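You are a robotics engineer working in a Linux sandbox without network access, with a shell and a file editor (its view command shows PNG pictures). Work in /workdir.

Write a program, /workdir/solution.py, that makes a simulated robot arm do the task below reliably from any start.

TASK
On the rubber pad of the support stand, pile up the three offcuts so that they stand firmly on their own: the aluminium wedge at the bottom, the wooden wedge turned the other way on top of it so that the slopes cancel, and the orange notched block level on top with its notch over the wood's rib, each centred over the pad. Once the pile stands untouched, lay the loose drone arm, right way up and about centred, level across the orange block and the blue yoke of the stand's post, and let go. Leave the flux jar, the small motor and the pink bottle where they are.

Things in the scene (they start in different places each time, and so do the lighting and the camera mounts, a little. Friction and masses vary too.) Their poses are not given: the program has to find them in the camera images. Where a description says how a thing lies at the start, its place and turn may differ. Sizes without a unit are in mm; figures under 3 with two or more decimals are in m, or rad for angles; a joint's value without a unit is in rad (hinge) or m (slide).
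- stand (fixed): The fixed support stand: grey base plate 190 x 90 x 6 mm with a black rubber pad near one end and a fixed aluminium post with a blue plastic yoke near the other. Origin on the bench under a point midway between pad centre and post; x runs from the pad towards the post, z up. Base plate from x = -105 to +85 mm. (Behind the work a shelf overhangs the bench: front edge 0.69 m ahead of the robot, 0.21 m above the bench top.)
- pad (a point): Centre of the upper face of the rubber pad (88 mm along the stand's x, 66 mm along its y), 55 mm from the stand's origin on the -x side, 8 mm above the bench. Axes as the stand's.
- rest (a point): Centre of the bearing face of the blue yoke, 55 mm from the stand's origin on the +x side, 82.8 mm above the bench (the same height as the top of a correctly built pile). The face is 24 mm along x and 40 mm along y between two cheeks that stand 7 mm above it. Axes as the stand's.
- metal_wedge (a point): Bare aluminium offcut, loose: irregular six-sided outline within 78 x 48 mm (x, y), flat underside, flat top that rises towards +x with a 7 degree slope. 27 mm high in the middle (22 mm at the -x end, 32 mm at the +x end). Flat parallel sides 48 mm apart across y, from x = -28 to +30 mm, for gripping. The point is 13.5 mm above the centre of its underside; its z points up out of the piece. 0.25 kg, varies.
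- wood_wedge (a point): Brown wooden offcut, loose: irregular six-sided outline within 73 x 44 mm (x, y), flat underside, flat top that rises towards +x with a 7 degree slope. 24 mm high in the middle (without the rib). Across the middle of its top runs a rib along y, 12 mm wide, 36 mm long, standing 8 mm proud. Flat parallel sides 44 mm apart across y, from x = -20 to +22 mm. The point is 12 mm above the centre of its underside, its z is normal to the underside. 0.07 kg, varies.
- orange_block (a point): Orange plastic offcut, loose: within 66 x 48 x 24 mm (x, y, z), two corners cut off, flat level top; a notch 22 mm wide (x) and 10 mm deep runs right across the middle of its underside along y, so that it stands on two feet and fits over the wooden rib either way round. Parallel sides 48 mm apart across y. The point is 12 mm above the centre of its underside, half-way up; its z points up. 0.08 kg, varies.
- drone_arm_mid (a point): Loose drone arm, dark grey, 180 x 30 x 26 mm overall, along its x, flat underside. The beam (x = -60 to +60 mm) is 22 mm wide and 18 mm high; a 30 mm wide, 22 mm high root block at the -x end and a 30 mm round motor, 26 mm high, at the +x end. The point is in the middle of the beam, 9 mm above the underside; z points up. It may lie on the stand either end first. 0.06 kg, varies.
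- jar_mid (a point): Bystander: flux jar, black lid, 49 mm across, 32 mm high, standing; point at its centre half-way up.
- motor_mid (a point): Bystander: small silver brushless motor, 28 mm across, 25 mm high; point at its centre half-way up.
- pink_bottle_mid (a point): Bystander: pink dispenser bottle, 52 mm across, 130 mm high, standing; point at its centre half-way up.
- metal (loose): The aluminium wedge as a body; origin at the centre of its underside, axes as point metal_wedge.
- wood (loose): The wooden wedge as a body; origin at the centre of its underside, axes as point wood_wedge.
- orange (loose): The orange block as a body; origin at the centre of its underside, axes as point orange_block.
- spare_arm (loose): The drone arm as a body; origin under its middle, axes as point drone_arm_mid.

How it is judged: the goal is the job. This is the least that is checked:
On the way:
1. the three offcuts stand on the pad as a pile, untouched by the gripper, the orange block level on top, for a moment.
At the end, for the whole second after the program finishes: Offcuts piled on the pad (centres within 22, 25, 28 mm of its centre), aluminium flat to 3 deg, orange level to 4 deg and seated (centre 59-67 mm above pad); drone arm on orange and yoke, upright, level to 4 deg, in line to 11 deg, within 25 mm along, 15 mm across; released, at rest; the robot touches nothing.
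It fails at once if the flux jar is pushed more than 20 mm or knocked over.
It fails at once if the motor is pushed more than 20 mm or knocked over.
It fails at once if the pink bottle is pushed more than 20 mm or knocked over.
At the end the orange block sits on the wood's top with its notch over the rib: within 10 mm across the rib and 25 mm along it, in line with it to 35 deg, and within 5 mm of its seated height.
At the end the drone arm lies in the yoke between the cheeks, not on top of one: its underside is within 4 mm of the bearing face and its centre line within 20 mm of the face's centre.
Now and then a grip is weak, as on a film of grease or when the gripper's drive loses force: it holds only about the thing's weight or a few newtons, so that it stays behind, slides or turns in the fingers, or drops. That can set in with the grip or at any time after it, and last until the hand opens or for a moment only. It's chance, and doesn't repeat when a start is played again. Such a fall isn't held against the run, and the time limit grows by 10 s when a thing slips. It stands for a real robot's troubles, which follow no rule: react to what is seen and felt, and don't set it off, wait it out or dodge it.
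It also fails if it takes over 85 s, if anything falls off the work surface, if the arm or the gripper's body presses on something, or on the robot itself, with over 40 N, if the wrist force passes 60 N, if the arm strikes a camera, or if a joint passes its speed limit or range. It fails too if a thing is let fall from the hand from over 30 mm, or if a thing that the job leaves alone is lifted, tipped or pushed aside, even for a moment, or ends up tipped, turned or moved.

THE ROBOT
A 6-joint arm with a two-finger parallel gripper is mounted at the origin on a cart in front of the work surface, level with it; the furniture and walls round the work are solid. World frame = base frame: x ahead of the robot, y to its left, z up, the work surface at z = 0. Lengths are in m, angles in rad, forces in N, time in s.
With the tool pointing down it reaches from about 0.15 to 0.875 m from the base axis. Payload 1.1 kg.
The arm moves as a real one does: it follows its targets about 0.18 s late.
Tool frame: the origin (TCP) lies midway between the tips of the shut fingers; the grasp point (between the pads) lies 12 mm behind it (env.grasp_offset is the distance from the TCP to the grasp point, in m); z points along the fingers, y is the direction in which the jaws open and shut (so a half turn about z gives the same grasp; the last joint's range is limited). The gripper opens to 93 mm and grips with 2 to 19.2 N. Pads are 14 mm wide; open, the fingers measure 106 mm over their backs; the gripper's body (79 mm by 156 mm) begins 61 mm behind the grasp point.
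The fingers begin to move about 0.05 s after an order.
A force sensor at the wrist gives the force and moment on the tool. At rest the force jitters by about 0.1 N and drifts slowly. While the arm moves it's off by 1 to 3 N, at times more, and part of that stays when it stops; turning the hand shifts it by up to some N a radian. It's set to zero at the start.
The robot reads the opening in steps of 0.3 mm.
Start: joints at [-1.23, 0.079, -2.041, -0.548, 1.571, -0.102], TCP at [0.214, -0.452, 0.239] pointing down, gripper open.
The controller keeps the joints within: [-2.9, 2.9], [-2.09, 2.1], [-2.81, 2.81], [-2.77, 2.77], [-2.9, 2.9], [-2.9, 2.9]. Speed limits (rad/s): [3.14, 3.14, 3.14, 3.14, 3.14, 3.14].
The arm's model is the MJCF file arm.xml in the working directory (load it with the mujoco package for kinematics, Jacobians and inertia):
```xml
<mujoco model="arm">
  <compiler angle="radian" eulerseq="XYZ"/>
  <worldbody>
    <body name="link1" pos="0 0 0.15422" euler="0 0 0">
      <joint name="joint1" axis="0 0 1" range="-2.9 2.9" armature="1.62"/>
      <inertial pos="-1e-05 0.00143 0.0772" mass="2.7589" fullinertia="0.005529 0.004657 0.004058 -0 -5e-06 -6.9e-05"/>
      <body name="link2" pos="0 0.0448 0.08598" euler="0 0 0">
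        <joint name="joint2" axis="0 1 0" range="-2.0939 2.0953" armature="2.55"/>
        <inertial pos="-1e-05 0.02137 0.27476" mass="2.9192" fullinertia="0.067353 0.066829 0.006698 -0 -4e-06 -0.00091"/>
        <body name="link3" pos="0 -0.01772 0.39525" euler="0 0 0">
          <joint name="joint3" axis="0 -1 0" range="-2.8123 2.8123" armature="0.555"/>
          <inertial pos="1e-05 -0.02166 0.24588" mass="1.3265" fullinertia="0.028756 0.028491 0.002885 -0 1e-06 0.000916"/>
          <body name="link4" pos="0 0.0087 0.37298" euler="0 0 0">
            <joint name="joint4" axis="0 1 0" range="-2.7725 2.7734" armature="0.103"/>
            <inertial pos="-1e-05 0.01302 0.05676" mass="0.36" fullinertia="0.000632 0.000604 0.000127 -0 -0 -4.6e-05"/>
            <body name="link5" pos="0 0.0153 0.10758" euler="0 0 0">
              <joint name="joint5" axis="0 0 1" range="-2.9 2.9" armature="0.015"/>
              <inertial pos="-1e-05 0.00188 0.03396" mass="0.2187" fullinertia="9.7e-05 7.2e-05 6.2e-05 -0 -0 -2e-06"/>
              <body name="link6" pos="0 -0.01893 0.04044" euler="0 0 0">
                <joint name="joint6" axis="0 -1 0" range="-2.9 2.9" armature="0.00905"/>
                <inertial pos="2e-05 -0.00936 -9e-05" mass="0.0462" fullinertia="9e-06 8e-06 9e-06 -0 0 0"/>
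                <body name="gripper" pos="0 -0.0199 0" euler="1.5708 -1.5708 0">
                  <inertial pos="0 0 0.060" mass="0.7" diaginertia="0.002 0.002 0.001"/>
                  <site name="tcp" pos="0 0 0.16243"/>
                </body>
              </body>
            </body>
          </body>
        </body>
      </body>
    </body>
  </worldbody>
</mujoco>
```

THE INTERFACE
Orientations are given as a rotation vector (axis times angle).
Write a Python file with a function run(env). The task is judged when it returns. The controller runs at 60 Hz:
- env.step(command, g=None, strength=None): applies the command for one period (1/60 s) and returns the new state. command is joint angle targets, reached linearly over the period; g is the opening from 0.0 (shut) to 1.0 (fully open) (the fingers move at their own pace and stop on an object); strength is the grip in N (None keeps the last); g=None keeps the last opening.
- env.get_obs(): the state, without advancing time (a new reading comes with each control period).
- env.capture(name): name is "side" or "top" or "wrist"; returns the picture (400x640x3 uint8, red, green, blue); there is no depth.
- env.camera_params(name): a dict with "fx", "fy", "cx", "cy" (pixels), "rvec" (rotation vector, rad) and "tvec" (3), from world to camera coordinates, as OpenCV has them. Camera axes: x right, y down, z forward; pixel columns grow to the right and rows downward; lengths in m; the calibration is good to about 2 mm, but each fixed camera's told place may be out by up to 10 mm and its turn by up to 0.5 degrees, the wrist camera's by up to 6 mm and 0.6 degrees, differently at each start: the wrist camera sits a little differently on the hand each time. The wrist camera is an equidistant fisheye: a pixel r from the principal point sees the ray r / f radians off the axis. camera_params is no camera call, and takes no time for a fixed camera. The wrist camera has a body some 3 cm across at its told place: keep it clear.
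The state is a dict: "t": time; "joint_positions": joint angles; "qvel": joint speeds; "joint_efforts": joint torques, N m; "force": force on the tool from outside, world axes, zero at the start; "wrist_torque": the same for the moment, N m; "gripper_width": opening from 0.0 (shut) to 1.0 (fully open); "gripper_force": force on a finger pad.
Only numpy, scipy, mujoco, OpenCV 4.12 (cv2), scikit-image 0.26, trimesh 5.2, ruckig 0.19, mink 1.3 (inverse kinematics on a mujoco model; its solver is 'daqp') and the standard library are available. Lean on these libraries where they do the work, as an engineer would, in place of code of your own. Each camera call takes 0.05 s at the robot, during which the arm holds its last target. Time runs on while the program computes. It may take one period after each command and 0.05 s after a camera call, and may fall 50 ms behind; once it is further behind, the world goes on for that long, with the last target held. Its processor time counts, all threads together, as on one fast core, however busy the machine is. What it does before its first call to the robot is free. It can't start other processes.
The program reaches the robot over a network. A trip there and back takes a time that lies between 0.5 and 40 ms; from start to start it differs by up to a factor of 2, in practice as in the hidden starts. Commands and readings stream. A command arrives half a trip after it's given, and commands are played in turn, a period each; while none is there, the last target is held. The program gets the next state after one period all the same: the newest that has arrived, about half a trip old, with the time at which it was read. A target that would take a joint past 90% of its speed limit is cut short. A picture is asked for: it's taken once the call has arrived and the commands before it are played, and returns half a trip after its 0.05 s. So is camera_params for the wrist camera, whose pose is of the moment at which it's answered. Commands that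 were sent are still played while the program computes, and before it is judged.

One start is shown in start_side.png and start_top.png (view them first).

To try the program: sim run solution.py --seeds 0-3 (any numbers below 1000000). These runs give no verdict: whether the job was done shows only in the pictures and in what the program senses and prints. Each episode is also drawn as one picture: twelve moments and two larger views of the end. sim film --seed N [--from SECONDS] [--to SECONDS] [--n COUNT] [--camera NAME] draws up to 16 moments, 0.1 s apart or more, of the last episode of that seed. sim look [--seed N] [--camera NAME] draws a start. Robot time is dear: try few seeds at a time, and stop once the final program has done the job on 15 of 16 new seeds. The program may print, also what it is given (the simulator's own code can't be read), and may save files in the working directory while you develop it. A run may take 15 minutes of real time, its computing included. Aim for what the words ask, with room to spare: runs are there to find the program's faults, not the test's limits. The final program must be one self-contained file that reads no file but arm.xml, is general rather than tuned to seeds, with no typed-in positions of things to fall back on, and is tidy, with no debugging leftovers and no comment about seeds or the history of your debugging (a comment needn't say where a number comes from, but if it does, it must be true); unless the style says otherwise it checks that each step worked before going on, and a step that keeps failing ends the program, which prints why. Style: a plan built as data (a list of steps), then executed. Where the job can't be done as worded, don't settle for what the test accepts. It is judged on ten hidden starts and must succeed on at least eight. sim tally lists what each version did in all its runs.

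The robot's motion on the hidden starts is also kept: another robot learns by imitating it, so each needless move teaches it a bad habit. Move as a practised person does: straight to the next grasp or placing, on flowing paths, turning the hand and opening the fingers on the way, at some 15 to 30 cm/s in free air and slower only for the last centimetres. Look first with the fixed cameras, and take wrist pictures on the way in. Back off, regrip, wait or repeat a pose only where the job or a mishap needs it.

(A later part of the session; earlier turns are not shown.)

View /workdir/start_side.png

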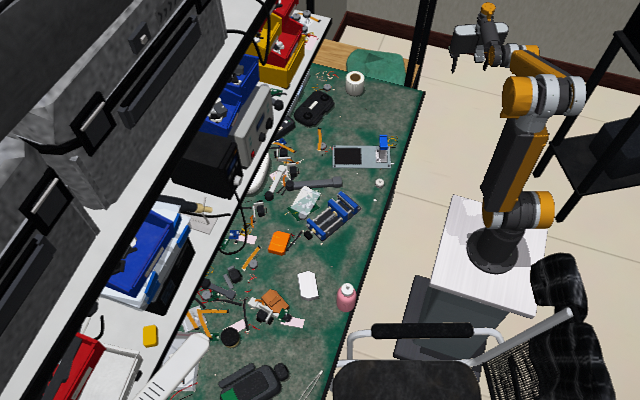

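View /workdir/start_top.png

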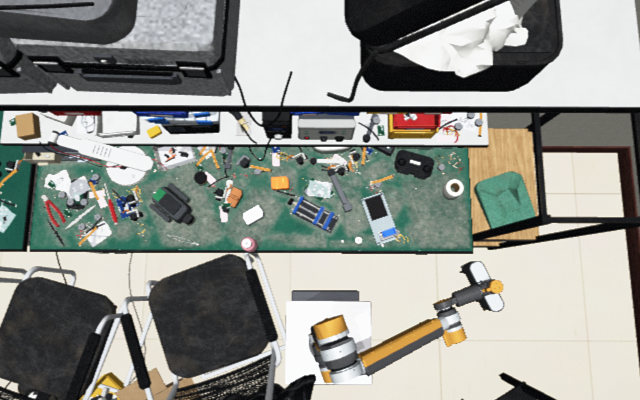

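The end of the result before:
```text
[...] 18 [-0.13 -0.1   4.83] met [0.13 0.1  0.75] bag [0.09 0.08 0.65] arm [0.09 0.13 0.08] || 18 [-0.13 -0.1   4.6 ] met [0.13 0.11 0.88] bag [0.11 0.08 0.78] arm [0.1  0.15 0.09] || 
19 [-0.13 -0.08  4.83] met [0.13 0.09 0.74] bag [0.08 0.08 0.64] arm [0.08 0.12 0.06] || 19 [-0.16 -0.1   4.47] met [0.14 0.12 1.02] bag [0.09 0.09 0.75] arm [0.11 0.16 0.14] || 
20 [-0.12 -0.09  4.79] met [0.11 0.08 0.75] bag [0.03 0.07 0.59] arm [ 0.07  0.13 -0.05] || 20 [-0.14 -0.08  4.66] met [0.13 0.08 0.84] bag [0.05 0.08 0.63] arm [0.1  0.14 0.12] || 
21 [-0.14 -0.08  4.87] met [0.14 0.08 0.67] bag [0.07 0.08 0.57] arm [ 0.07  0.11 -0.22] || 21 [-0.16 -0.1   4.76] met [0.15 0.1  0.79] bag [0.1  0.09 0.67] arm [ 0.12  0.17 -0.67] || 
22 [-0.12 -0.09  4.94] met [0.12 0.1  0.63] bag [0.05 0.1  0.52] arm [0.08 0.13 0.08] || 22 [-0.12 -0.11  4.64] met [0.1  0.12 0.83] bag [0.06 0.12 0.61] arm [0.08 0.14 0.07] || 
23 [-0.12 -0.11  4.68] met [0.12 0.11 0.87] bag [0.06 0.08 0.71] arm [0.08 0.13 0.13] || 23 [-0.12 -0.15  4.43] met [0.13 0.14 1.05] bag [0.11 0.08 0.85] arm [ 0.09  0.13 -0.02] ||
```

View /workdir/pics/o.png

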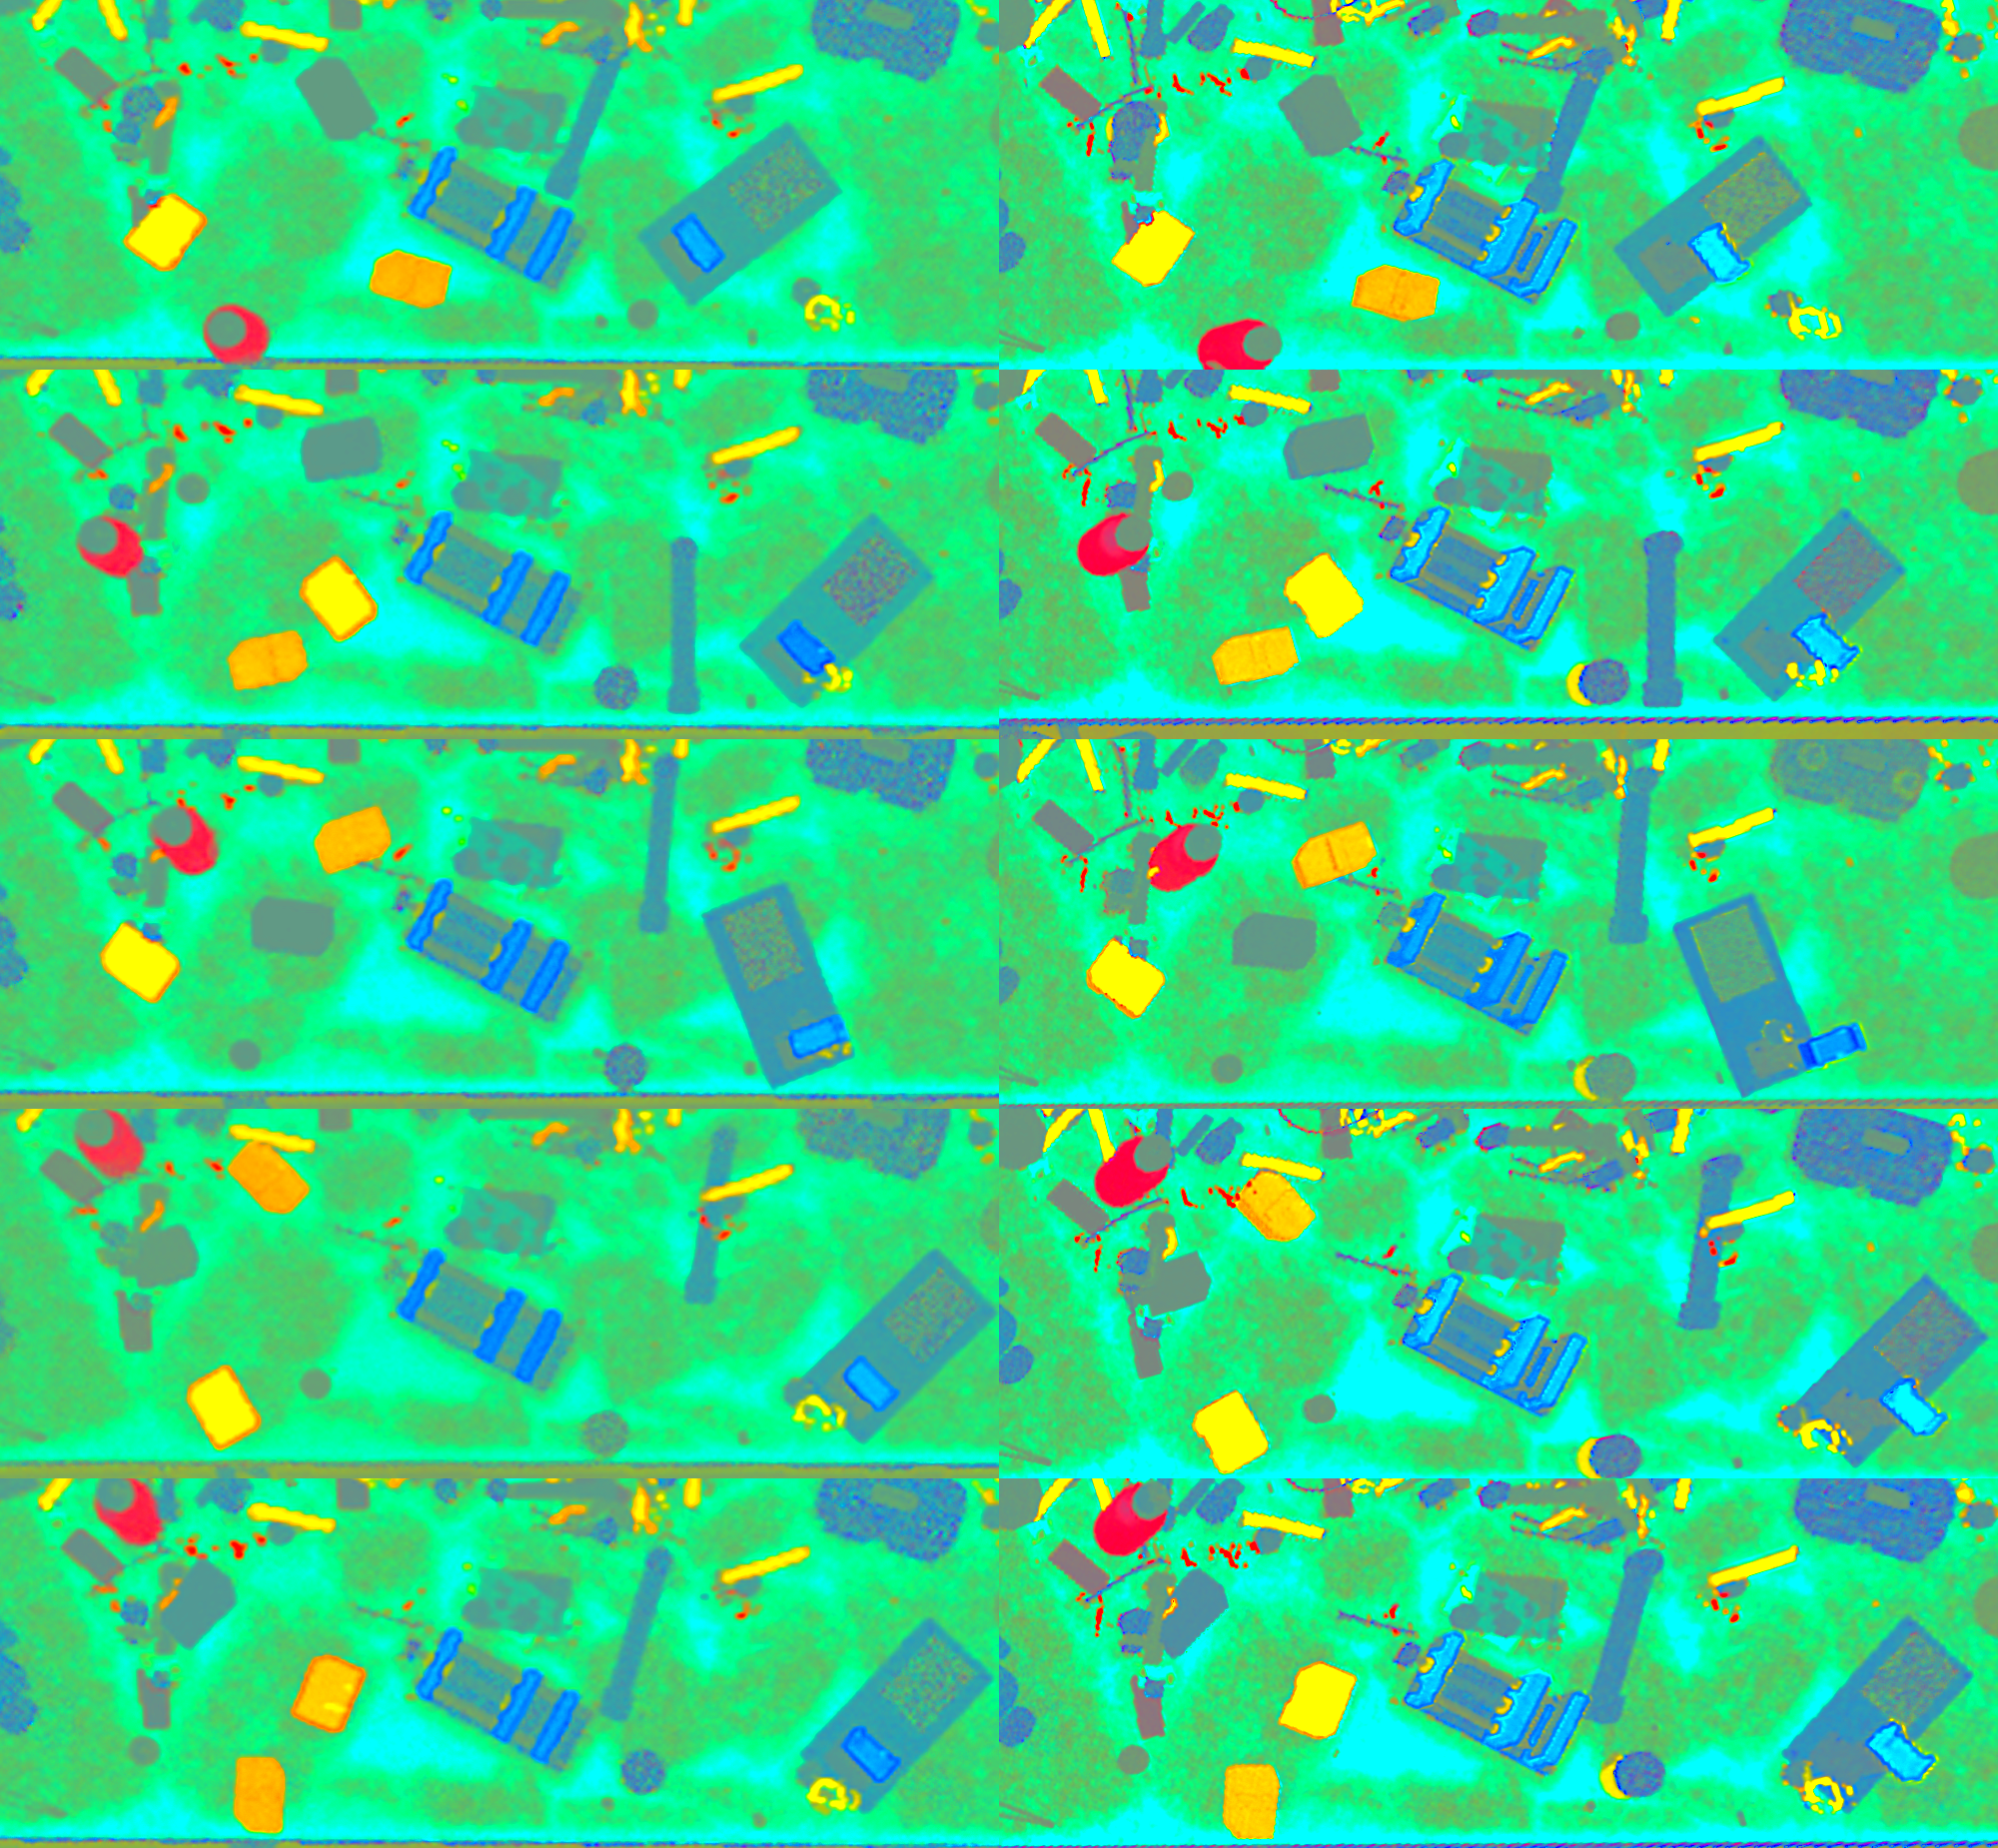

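```bash
cd /workdir; python - <<'E'
s=open('dev/p2_shapes.py').read()
s=s[:s.index('def colour_classes')]+'''def colour_classes(rgb):
    """How much each pixel of a bench map looks like each material, from 0 to 1."""
    r, g, b = cv2.split(rgb.astype(np.float32) + 10)
    red, blue, light = np.log(r / g), np.log(b / g), np.log(r + g + b)
    # The mat fills most of the map, so its median takes out the lighting.
    for channel, of_mat in (red, -0.13), (blue, -0.10), (light, 0):
        channel += of_mat - np.median(channel[15:-20])
    return {
        "orange": ramp(r - b, 120, 200) * ramp(red, 0.0, 0.1),
        "wood": ramp(red, 0.15, 0.3) * ramp(blue, -0.15, -0.35),
        "white": ramp(light, 0.25, 0.5) * ramp(red, -0.06, -0.02) * ramp(red, 0.09, 0.04) * ramp(blue, -0.07, -0.03),
        "slate": (ramp(red, -0.14, -0.08) * ramp(blue, -0.03, 0.015) * ramp(blue, 0.2, 0.12)
                  * ramp(light, -0.6, -0.3) * ramp(light, 0.38, 0.22)),
        "plate": ramp(blue, -0.07, -0.02) * ramp(red, -0.2, -0.12) * ramp(light, -0.1, 0.15),
        "black": ramp(light, -0.3, -0.55) * ramp(red, -0.2, -0.1),
        "blue": ramp(blue, 0.25, 0.5),
        "pink": ramp(red, 0.12, 0.28) * ramp(blue, -0.08, 0.02),
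    }


CELL = 0.004
BENCH = np.stack(np.meshgrid(np.arange(0.29, 0.75, CELL), np.arange(-0.52, 0.60, CELL), 0, indexing="ij"), -1)[:, :, 0]


def spectrum(image):
    padded = np.zeros((144, 320), np.float32)
    padded[:image.shape[0], :image.shape[1]] = image
    return rfft2(padded)


def stamps(outline, yaws, rim):
    """Spectra of an outline's matched filters: the mean inside less `rim` times the mean around."""
    half = 28
    middle = np.zeros((2 * half + 1,) * 2, np.uint8)
    middle[half, half] = 1
    out = []
    for yaw in yaws:
        corners = np.array(outline) * MM / CELL @ rot(yaw * Z)[:2, :2].T + half
        fine = np.zeros(np.array(middle.shape) * 5, np.uint8)
        cv2.fillConvexPoly(fine, np.int32(np.round(corners[:, ::-1] * 5 + 2)), 1)
        inside = cv2.resize(np.float32(fine), middle.shape, interpolation=cv2.INTER_AREA)
        around = cv2.dilate(inside, cv2.getStructuringElement(cv2.MORPH_ELLIPSE, (7, 7))) - inside
        out.append(spectrum(inside / inside.sum() - rim * around / around.sum()).conj() * spectrum(middle))
    return np.array(out)


class Overview:
    """Both fixed pictures, laid flat on the bench and registered to each other."""
    YAWS = np.radians(np.arange(0, 360, 5))
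    HALF = YAWS[:36]
    # What each thing looks like from above: patches of (colour, height, filters).
    LOOKS = {
        "stand": [("black", 0.016, stamps(PAD, YAWS, 1)), ("blue", 0.085, stamps(YOKE, YAWS, 0.5)),
                  ("plate", 0.016, stamps(box(-8, 40, -43, 43), YAWS, 0))],
        "bottle": [("pink", 0.035, stamps(disc(0, 30), [0], 0))],
        "orange": [("orange", 0.016, stamps(BLOCK, HALF, 0.6))],
        "wood": [("wood", 0.016, stamps(WOOD, HALF, 0.6))],
        "metal": [("white", 0.016, stamps(METAL, HALF, 0.4))],
        "drone arm": [("slate", 0.016, stamps(box(-90, 62, -12, 12), YAWS, 0.8)),
                      ("black", 0.016, 0.15 * stamps(disc(75, 14), YAWS, 0.8))],
    }

    def __init__(self, env):
        shots = [(env.capture(name), Camera(env.camera_params(name))) for name in ("top", "side")]
        half = self.disagreement(shots) / 2
        self.maps = {z: [colour_classes(self.flatten(shot, z * Z + side * half)) for shot, side in zip(shots, (-1, 1))]
                     for z in (0.016, 0.035, 0.085)}
        self.free = np.ones(BENCH.shape[:2], np.float32)

    @staticmethod
    def flatten(shot, shift):
        image, camera = shot
        pixels = camera.project(apply(inverse(camera.pose), BENCH + shift))
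        return cv2.remap(image, np.float32(pixels), None, cv2.INTER_LINEAR)

    def disagreement(self, shots):
        """Shift of the mat's pattern from the first map to the second, for each place along the bench."""
        logs = [np.log(self.flatten(shot, 0) + np.float32(10)) for shot in shots]
        first, second = (np.clip(log[..., 0] - log[..., 1], -0.5, -0.08) for log in logs)
        reach, shifts = 11, []
        for a, b in zip(np.array_split(first[:-8], 2, 1), np.array_split(second[:-8], 2, 1)):
            fit = cv2.matchTemplate(b, a[reach:-reach, reach:-reach], cv2.TM_CCOEFF_NORMED)
            shifts.append(np.r_[np.array(np.unravel_index(fit.argmax(), fit.shape)) - reach, 0] * CELL)
        return shifts[0] + np.outer(np.linspace(-0.5, 1.5, BENCH.shape[1]), shifts[1] - shifts[0])

    def rule_out(self, place, radius=0.042):
        self.free[np.linalg.norm((BENCH - place)[..., :2], axis=2) < radius] = 0

    def find(self, name):
        """The likeliest pose of a thing; its place is then ruled out for the others."""
        product = sum(spectrum(self.free * np.mean([view[colour] for view in self.maps[z]], 0)) * filters
                      for colour, z, filters in self.LOOKS[name])
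        scores = irfft2(product)[:, :BENCH.shape[0], :BENCH.shape[1]]
        k, i, j = np.unravel_index(scores.argmax(), scores.shape)
        self.score, self.scores = scores[k, i, j], scores  #DBG
        if scores[k, i, j] < 0.2:
            raise Mishap(f"the fixed cameras do not show the {name}")
        self.rule_out(BENCH[i, j])
        return pose(BENCH[i, j], self.YAWS[k] * Z)

'''
open('dev/p2_shapes.py','w').write(s)
E
sed -i 's/^from scipy.interpolate/from scipy.fft import irfft2, rfft2\n&/' dev/p0_head.py; sed -i 's/o.GRID/BENCH/' dev/t_det.py; python dev/t_det.py
cat > dev/a4.py <<'E'
exec(open('dev/a2.py').read().split("im=pics[0]")[0])
ims=[]
for i in (13,14,16,8):
    im=(255*(pics[i]['im']/255.)**.6).astype('u1');im=cv2.resize(im,None,fx=1.5,fy=1.5)
    for xx,zz,c in((.69,.21,(255,0,0)),(.69,.19,(0,255,0)),(.9,.21,(0,0,255))):
        P=np.c_[np.full(200,xx),np.linspace(-.5,.7,200),np.full(200,zz)];u=cam.project(apply(inverse(camT(pics[i],x)),P))*1.5
        for a in u:cv2.circle(im,tuple(np.int32(a)),1,c)
    ims.append(im)
for s in (16,5):
  d=pickle.load(open(f'data/start_{s}.pkl','rb'))
  for n in ('side','top'):
    im=cv2.resize(d[n][0],None,fx=3,fy=3,interpolation=cv2.INTER_CUBIC);C=Camera(d[n][1])
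    for xx,zz,c in((.69,.21,(255,0,0)),(.69,.19,(0,255,0)),(.69,.23,(0,0,255))):
        P=np.c_[np.full(100,xx),np.linspace(-.5,.7,100),np.full(100,zz)];u=C.project(apply(inverse(C.pose),P))*3+1
        for a in u:cv2.circle(im,tuple(np.int32(a)),1,c)
    ims.append(im[150:750,400:1360])
cv2.imwrite('pics/o2.png',np.vstack([np.hstack(ims[i:i+2]) for i in (0,2,4)])[...,::-1])
E
python dev/a4.py
```

View /workdir/pics/o.png

View /workdir/pics/o2.png

```text
0  sta 0.474 2.20/1.18 bot 0.358 0.57/0.05 ora 0.462 0.56/0.09 woo 0.414 0.90/0.24 met 0.594 0.90/0.72 dro 0.582 0.71/0.47 0.22
1  sta 0.514 2.53/1.08 bot 0.354 0.60/0.06 ora 0.630 0.74/0.14 woo 0.498 0.87/0.25 met 0.498 0.81/0.72 dro 0.498 0.85/0.49 0.16
2  sta 0.454 2.17/1.21 bot 0.518 0.59/0.04 ora 0.474 0.69/0.13 woo 0.410 0.87/0.26 met 0.622 0.92/0.69 dro 0.450 0.81/0.47 0.16
3  sta 0.514 2.25/1.16 bot 0.366 0.59/0.04 ora 0.414 0.57/0.09 woo 0.502 0.88/0.24 met 0.566 0.92/0.71 dro 0.602 0.61/0.35 0.17
4  sta 0.450 2.17/1.12 bot 0.390 0.60/0.04 ora 0.634 0.63/0.06 woo 0.474 0.84/0.24 met 0.538 0.91/0.66 dro 0.430 0.89/0.50 0.16
5  sta 0.466 2.29/1.12 bot 0.598 0.64/0.05 ora 0.386 0.64/0.20 woo 0.474 0.86/0.22 met 0.514 0.90/0.71 dro 0.594 0.74/0.52 0.16
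6  sta 0.498 2.33/1.06 bot 0.618 0.62/0.04 ora 0.438 0.54/0.08 woo 0.546 0.59/0.26 met 0.518 0.91/0.65 dro 0.586 0.86/0.52 0.17
7  sta 0.498 2.64/1.16 bot 0.358 0.61/0.03 ora 0.522 0.64/0.12 woo 0.430 0.88/0.27 met 0.498 0.93/0.71 dro 0.446 0.89/0.53 0.20
8  sta 0.454 2.56/1.17 bot 0.354 0.55/0.06 ora 0.442 0.57/0.18 woo 0.398 0.88/0.19 met 0.306 0.67/0.65 dro 0.570 0.84/0.50 0.20
9  sta 0.442 2.49/1.12 bot 0.582 0.63/0.04 ora 0.470 0.52/0.10 woo 0.594 0.90/0.26 met 0.506 0.90/0.71 dro 0.594 0.88/0.51 0.20
10  sta 0.442 2.17/1.18 bot 0.362 0.60/0.03 ora 0.418 0.59/0.08 woo 0.442 0.89/0.19 met 0.558 0.68/0.64 dro 0.578 0.74/0.42 0.19
11  sta 0.490 2.26/1.31 bot 0.370 0.59/0.03 ora 0.642 0.74/0.08 woo 0.442 0.87/0.26 met 0.550 0.85/0.73 dro 0.562 0.81/0.48 0.20
12  sta 0.506 2.16/1.10 bot 0.402 0.67/0.04 ora 0.598 0.64/0.13 woo 0.562 0.68/0.27 met 0.498 0.93/0.71 dro 0.554 0.90/0.54 0.16
13  sta 0.446 2.35/1.09 bot 0.594 0.62/0.03 ora 0.518 0.64/0.12 woo 0.626 0.83/0.24 met 0.478 0.93/0.71 dro 0.502 0.87/0.50 0.15
14  sta 0.550 2.19/1.14 bot 0.378 0.65/0.06 ora 0.394 0.72/0.10 woo 0.474 0.89/0.27 met 0.614 0.89/0.72 dro 0.546 0.88/0.51 0.18
15  sta 0.478 1.86/1.15 bot 0.378 0.56/0.04 ora 0.394 0.43/0.08 woo 0.470 0.78/0.23 met 0.550 0.83/0.61 dro 0.482 0.86/0.53 0.17
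16  sta 0.494 2.45/1.15 bot 0.374 0.63/0.04 ora 0.590 0.68/0.11 woo 0.426 0.88/0.27 met 0.442 0.90/0.69 dro 0.578 0.89/0.54 0.16
17  sta 0.486 2.44/1.31 bot 0.378 0.62/0.05 ora 0.598 0.65/0.10 woo 0.482 0.87/0.19 met 0.470 0.52/0.48 dro 0.574 0.76/0.48 0.16
18  sta 0.502 2.21/1.26 bot 0.354 0.58/0.05 ora 0.506 0.64/0.11 woo 0.466 0.86/0.26 met 0.458 0.86/0.73 dro 0.578 0.83/0.53 0.16
19  sta 0.490 2.27/1.18 bot 0.394 0.57/0.03 ora 0.590 0.68/0.09 woo 0.478 0.82/0.24 met 0.434 0.93/0.69 dro 0.554 0.89/0.54 0.17
20  sta 0.442 2.45/1.10 bot 0.366 0.66/0.04 ora 0.398 0.74/0.10 woo 0.542 0.84/0.25 met 0.486 0.88/0.71 dro 0.562 0.81/0.52 0.16
21  sta 0.446 2.20/1.05 bot 0.646 0.61/0.04 ora 0.390 0.63/0.13 woo 0.618 0.78/0.23 met 0.538 0.79/0.69 dro 0.582 0.72/0.46 0.19
22  sta 0.498 2.33/1.10 bot 0.594 0.62/0.05 ora 0.414 0.46/0.07 woo 0.470 0.88/0.21 met 0.586 0.78/0.61 dro 0.534 0.85/0.48 0.22
23  sta 0.458 2.40/1.27 bot 0.654 0.67/0.05 ora 0.482 0.76/0.09 woo 0.382 0.87/0.28 met 0.574 0.81/0.72 dro 0.546 0.84/0.51 0.23
```

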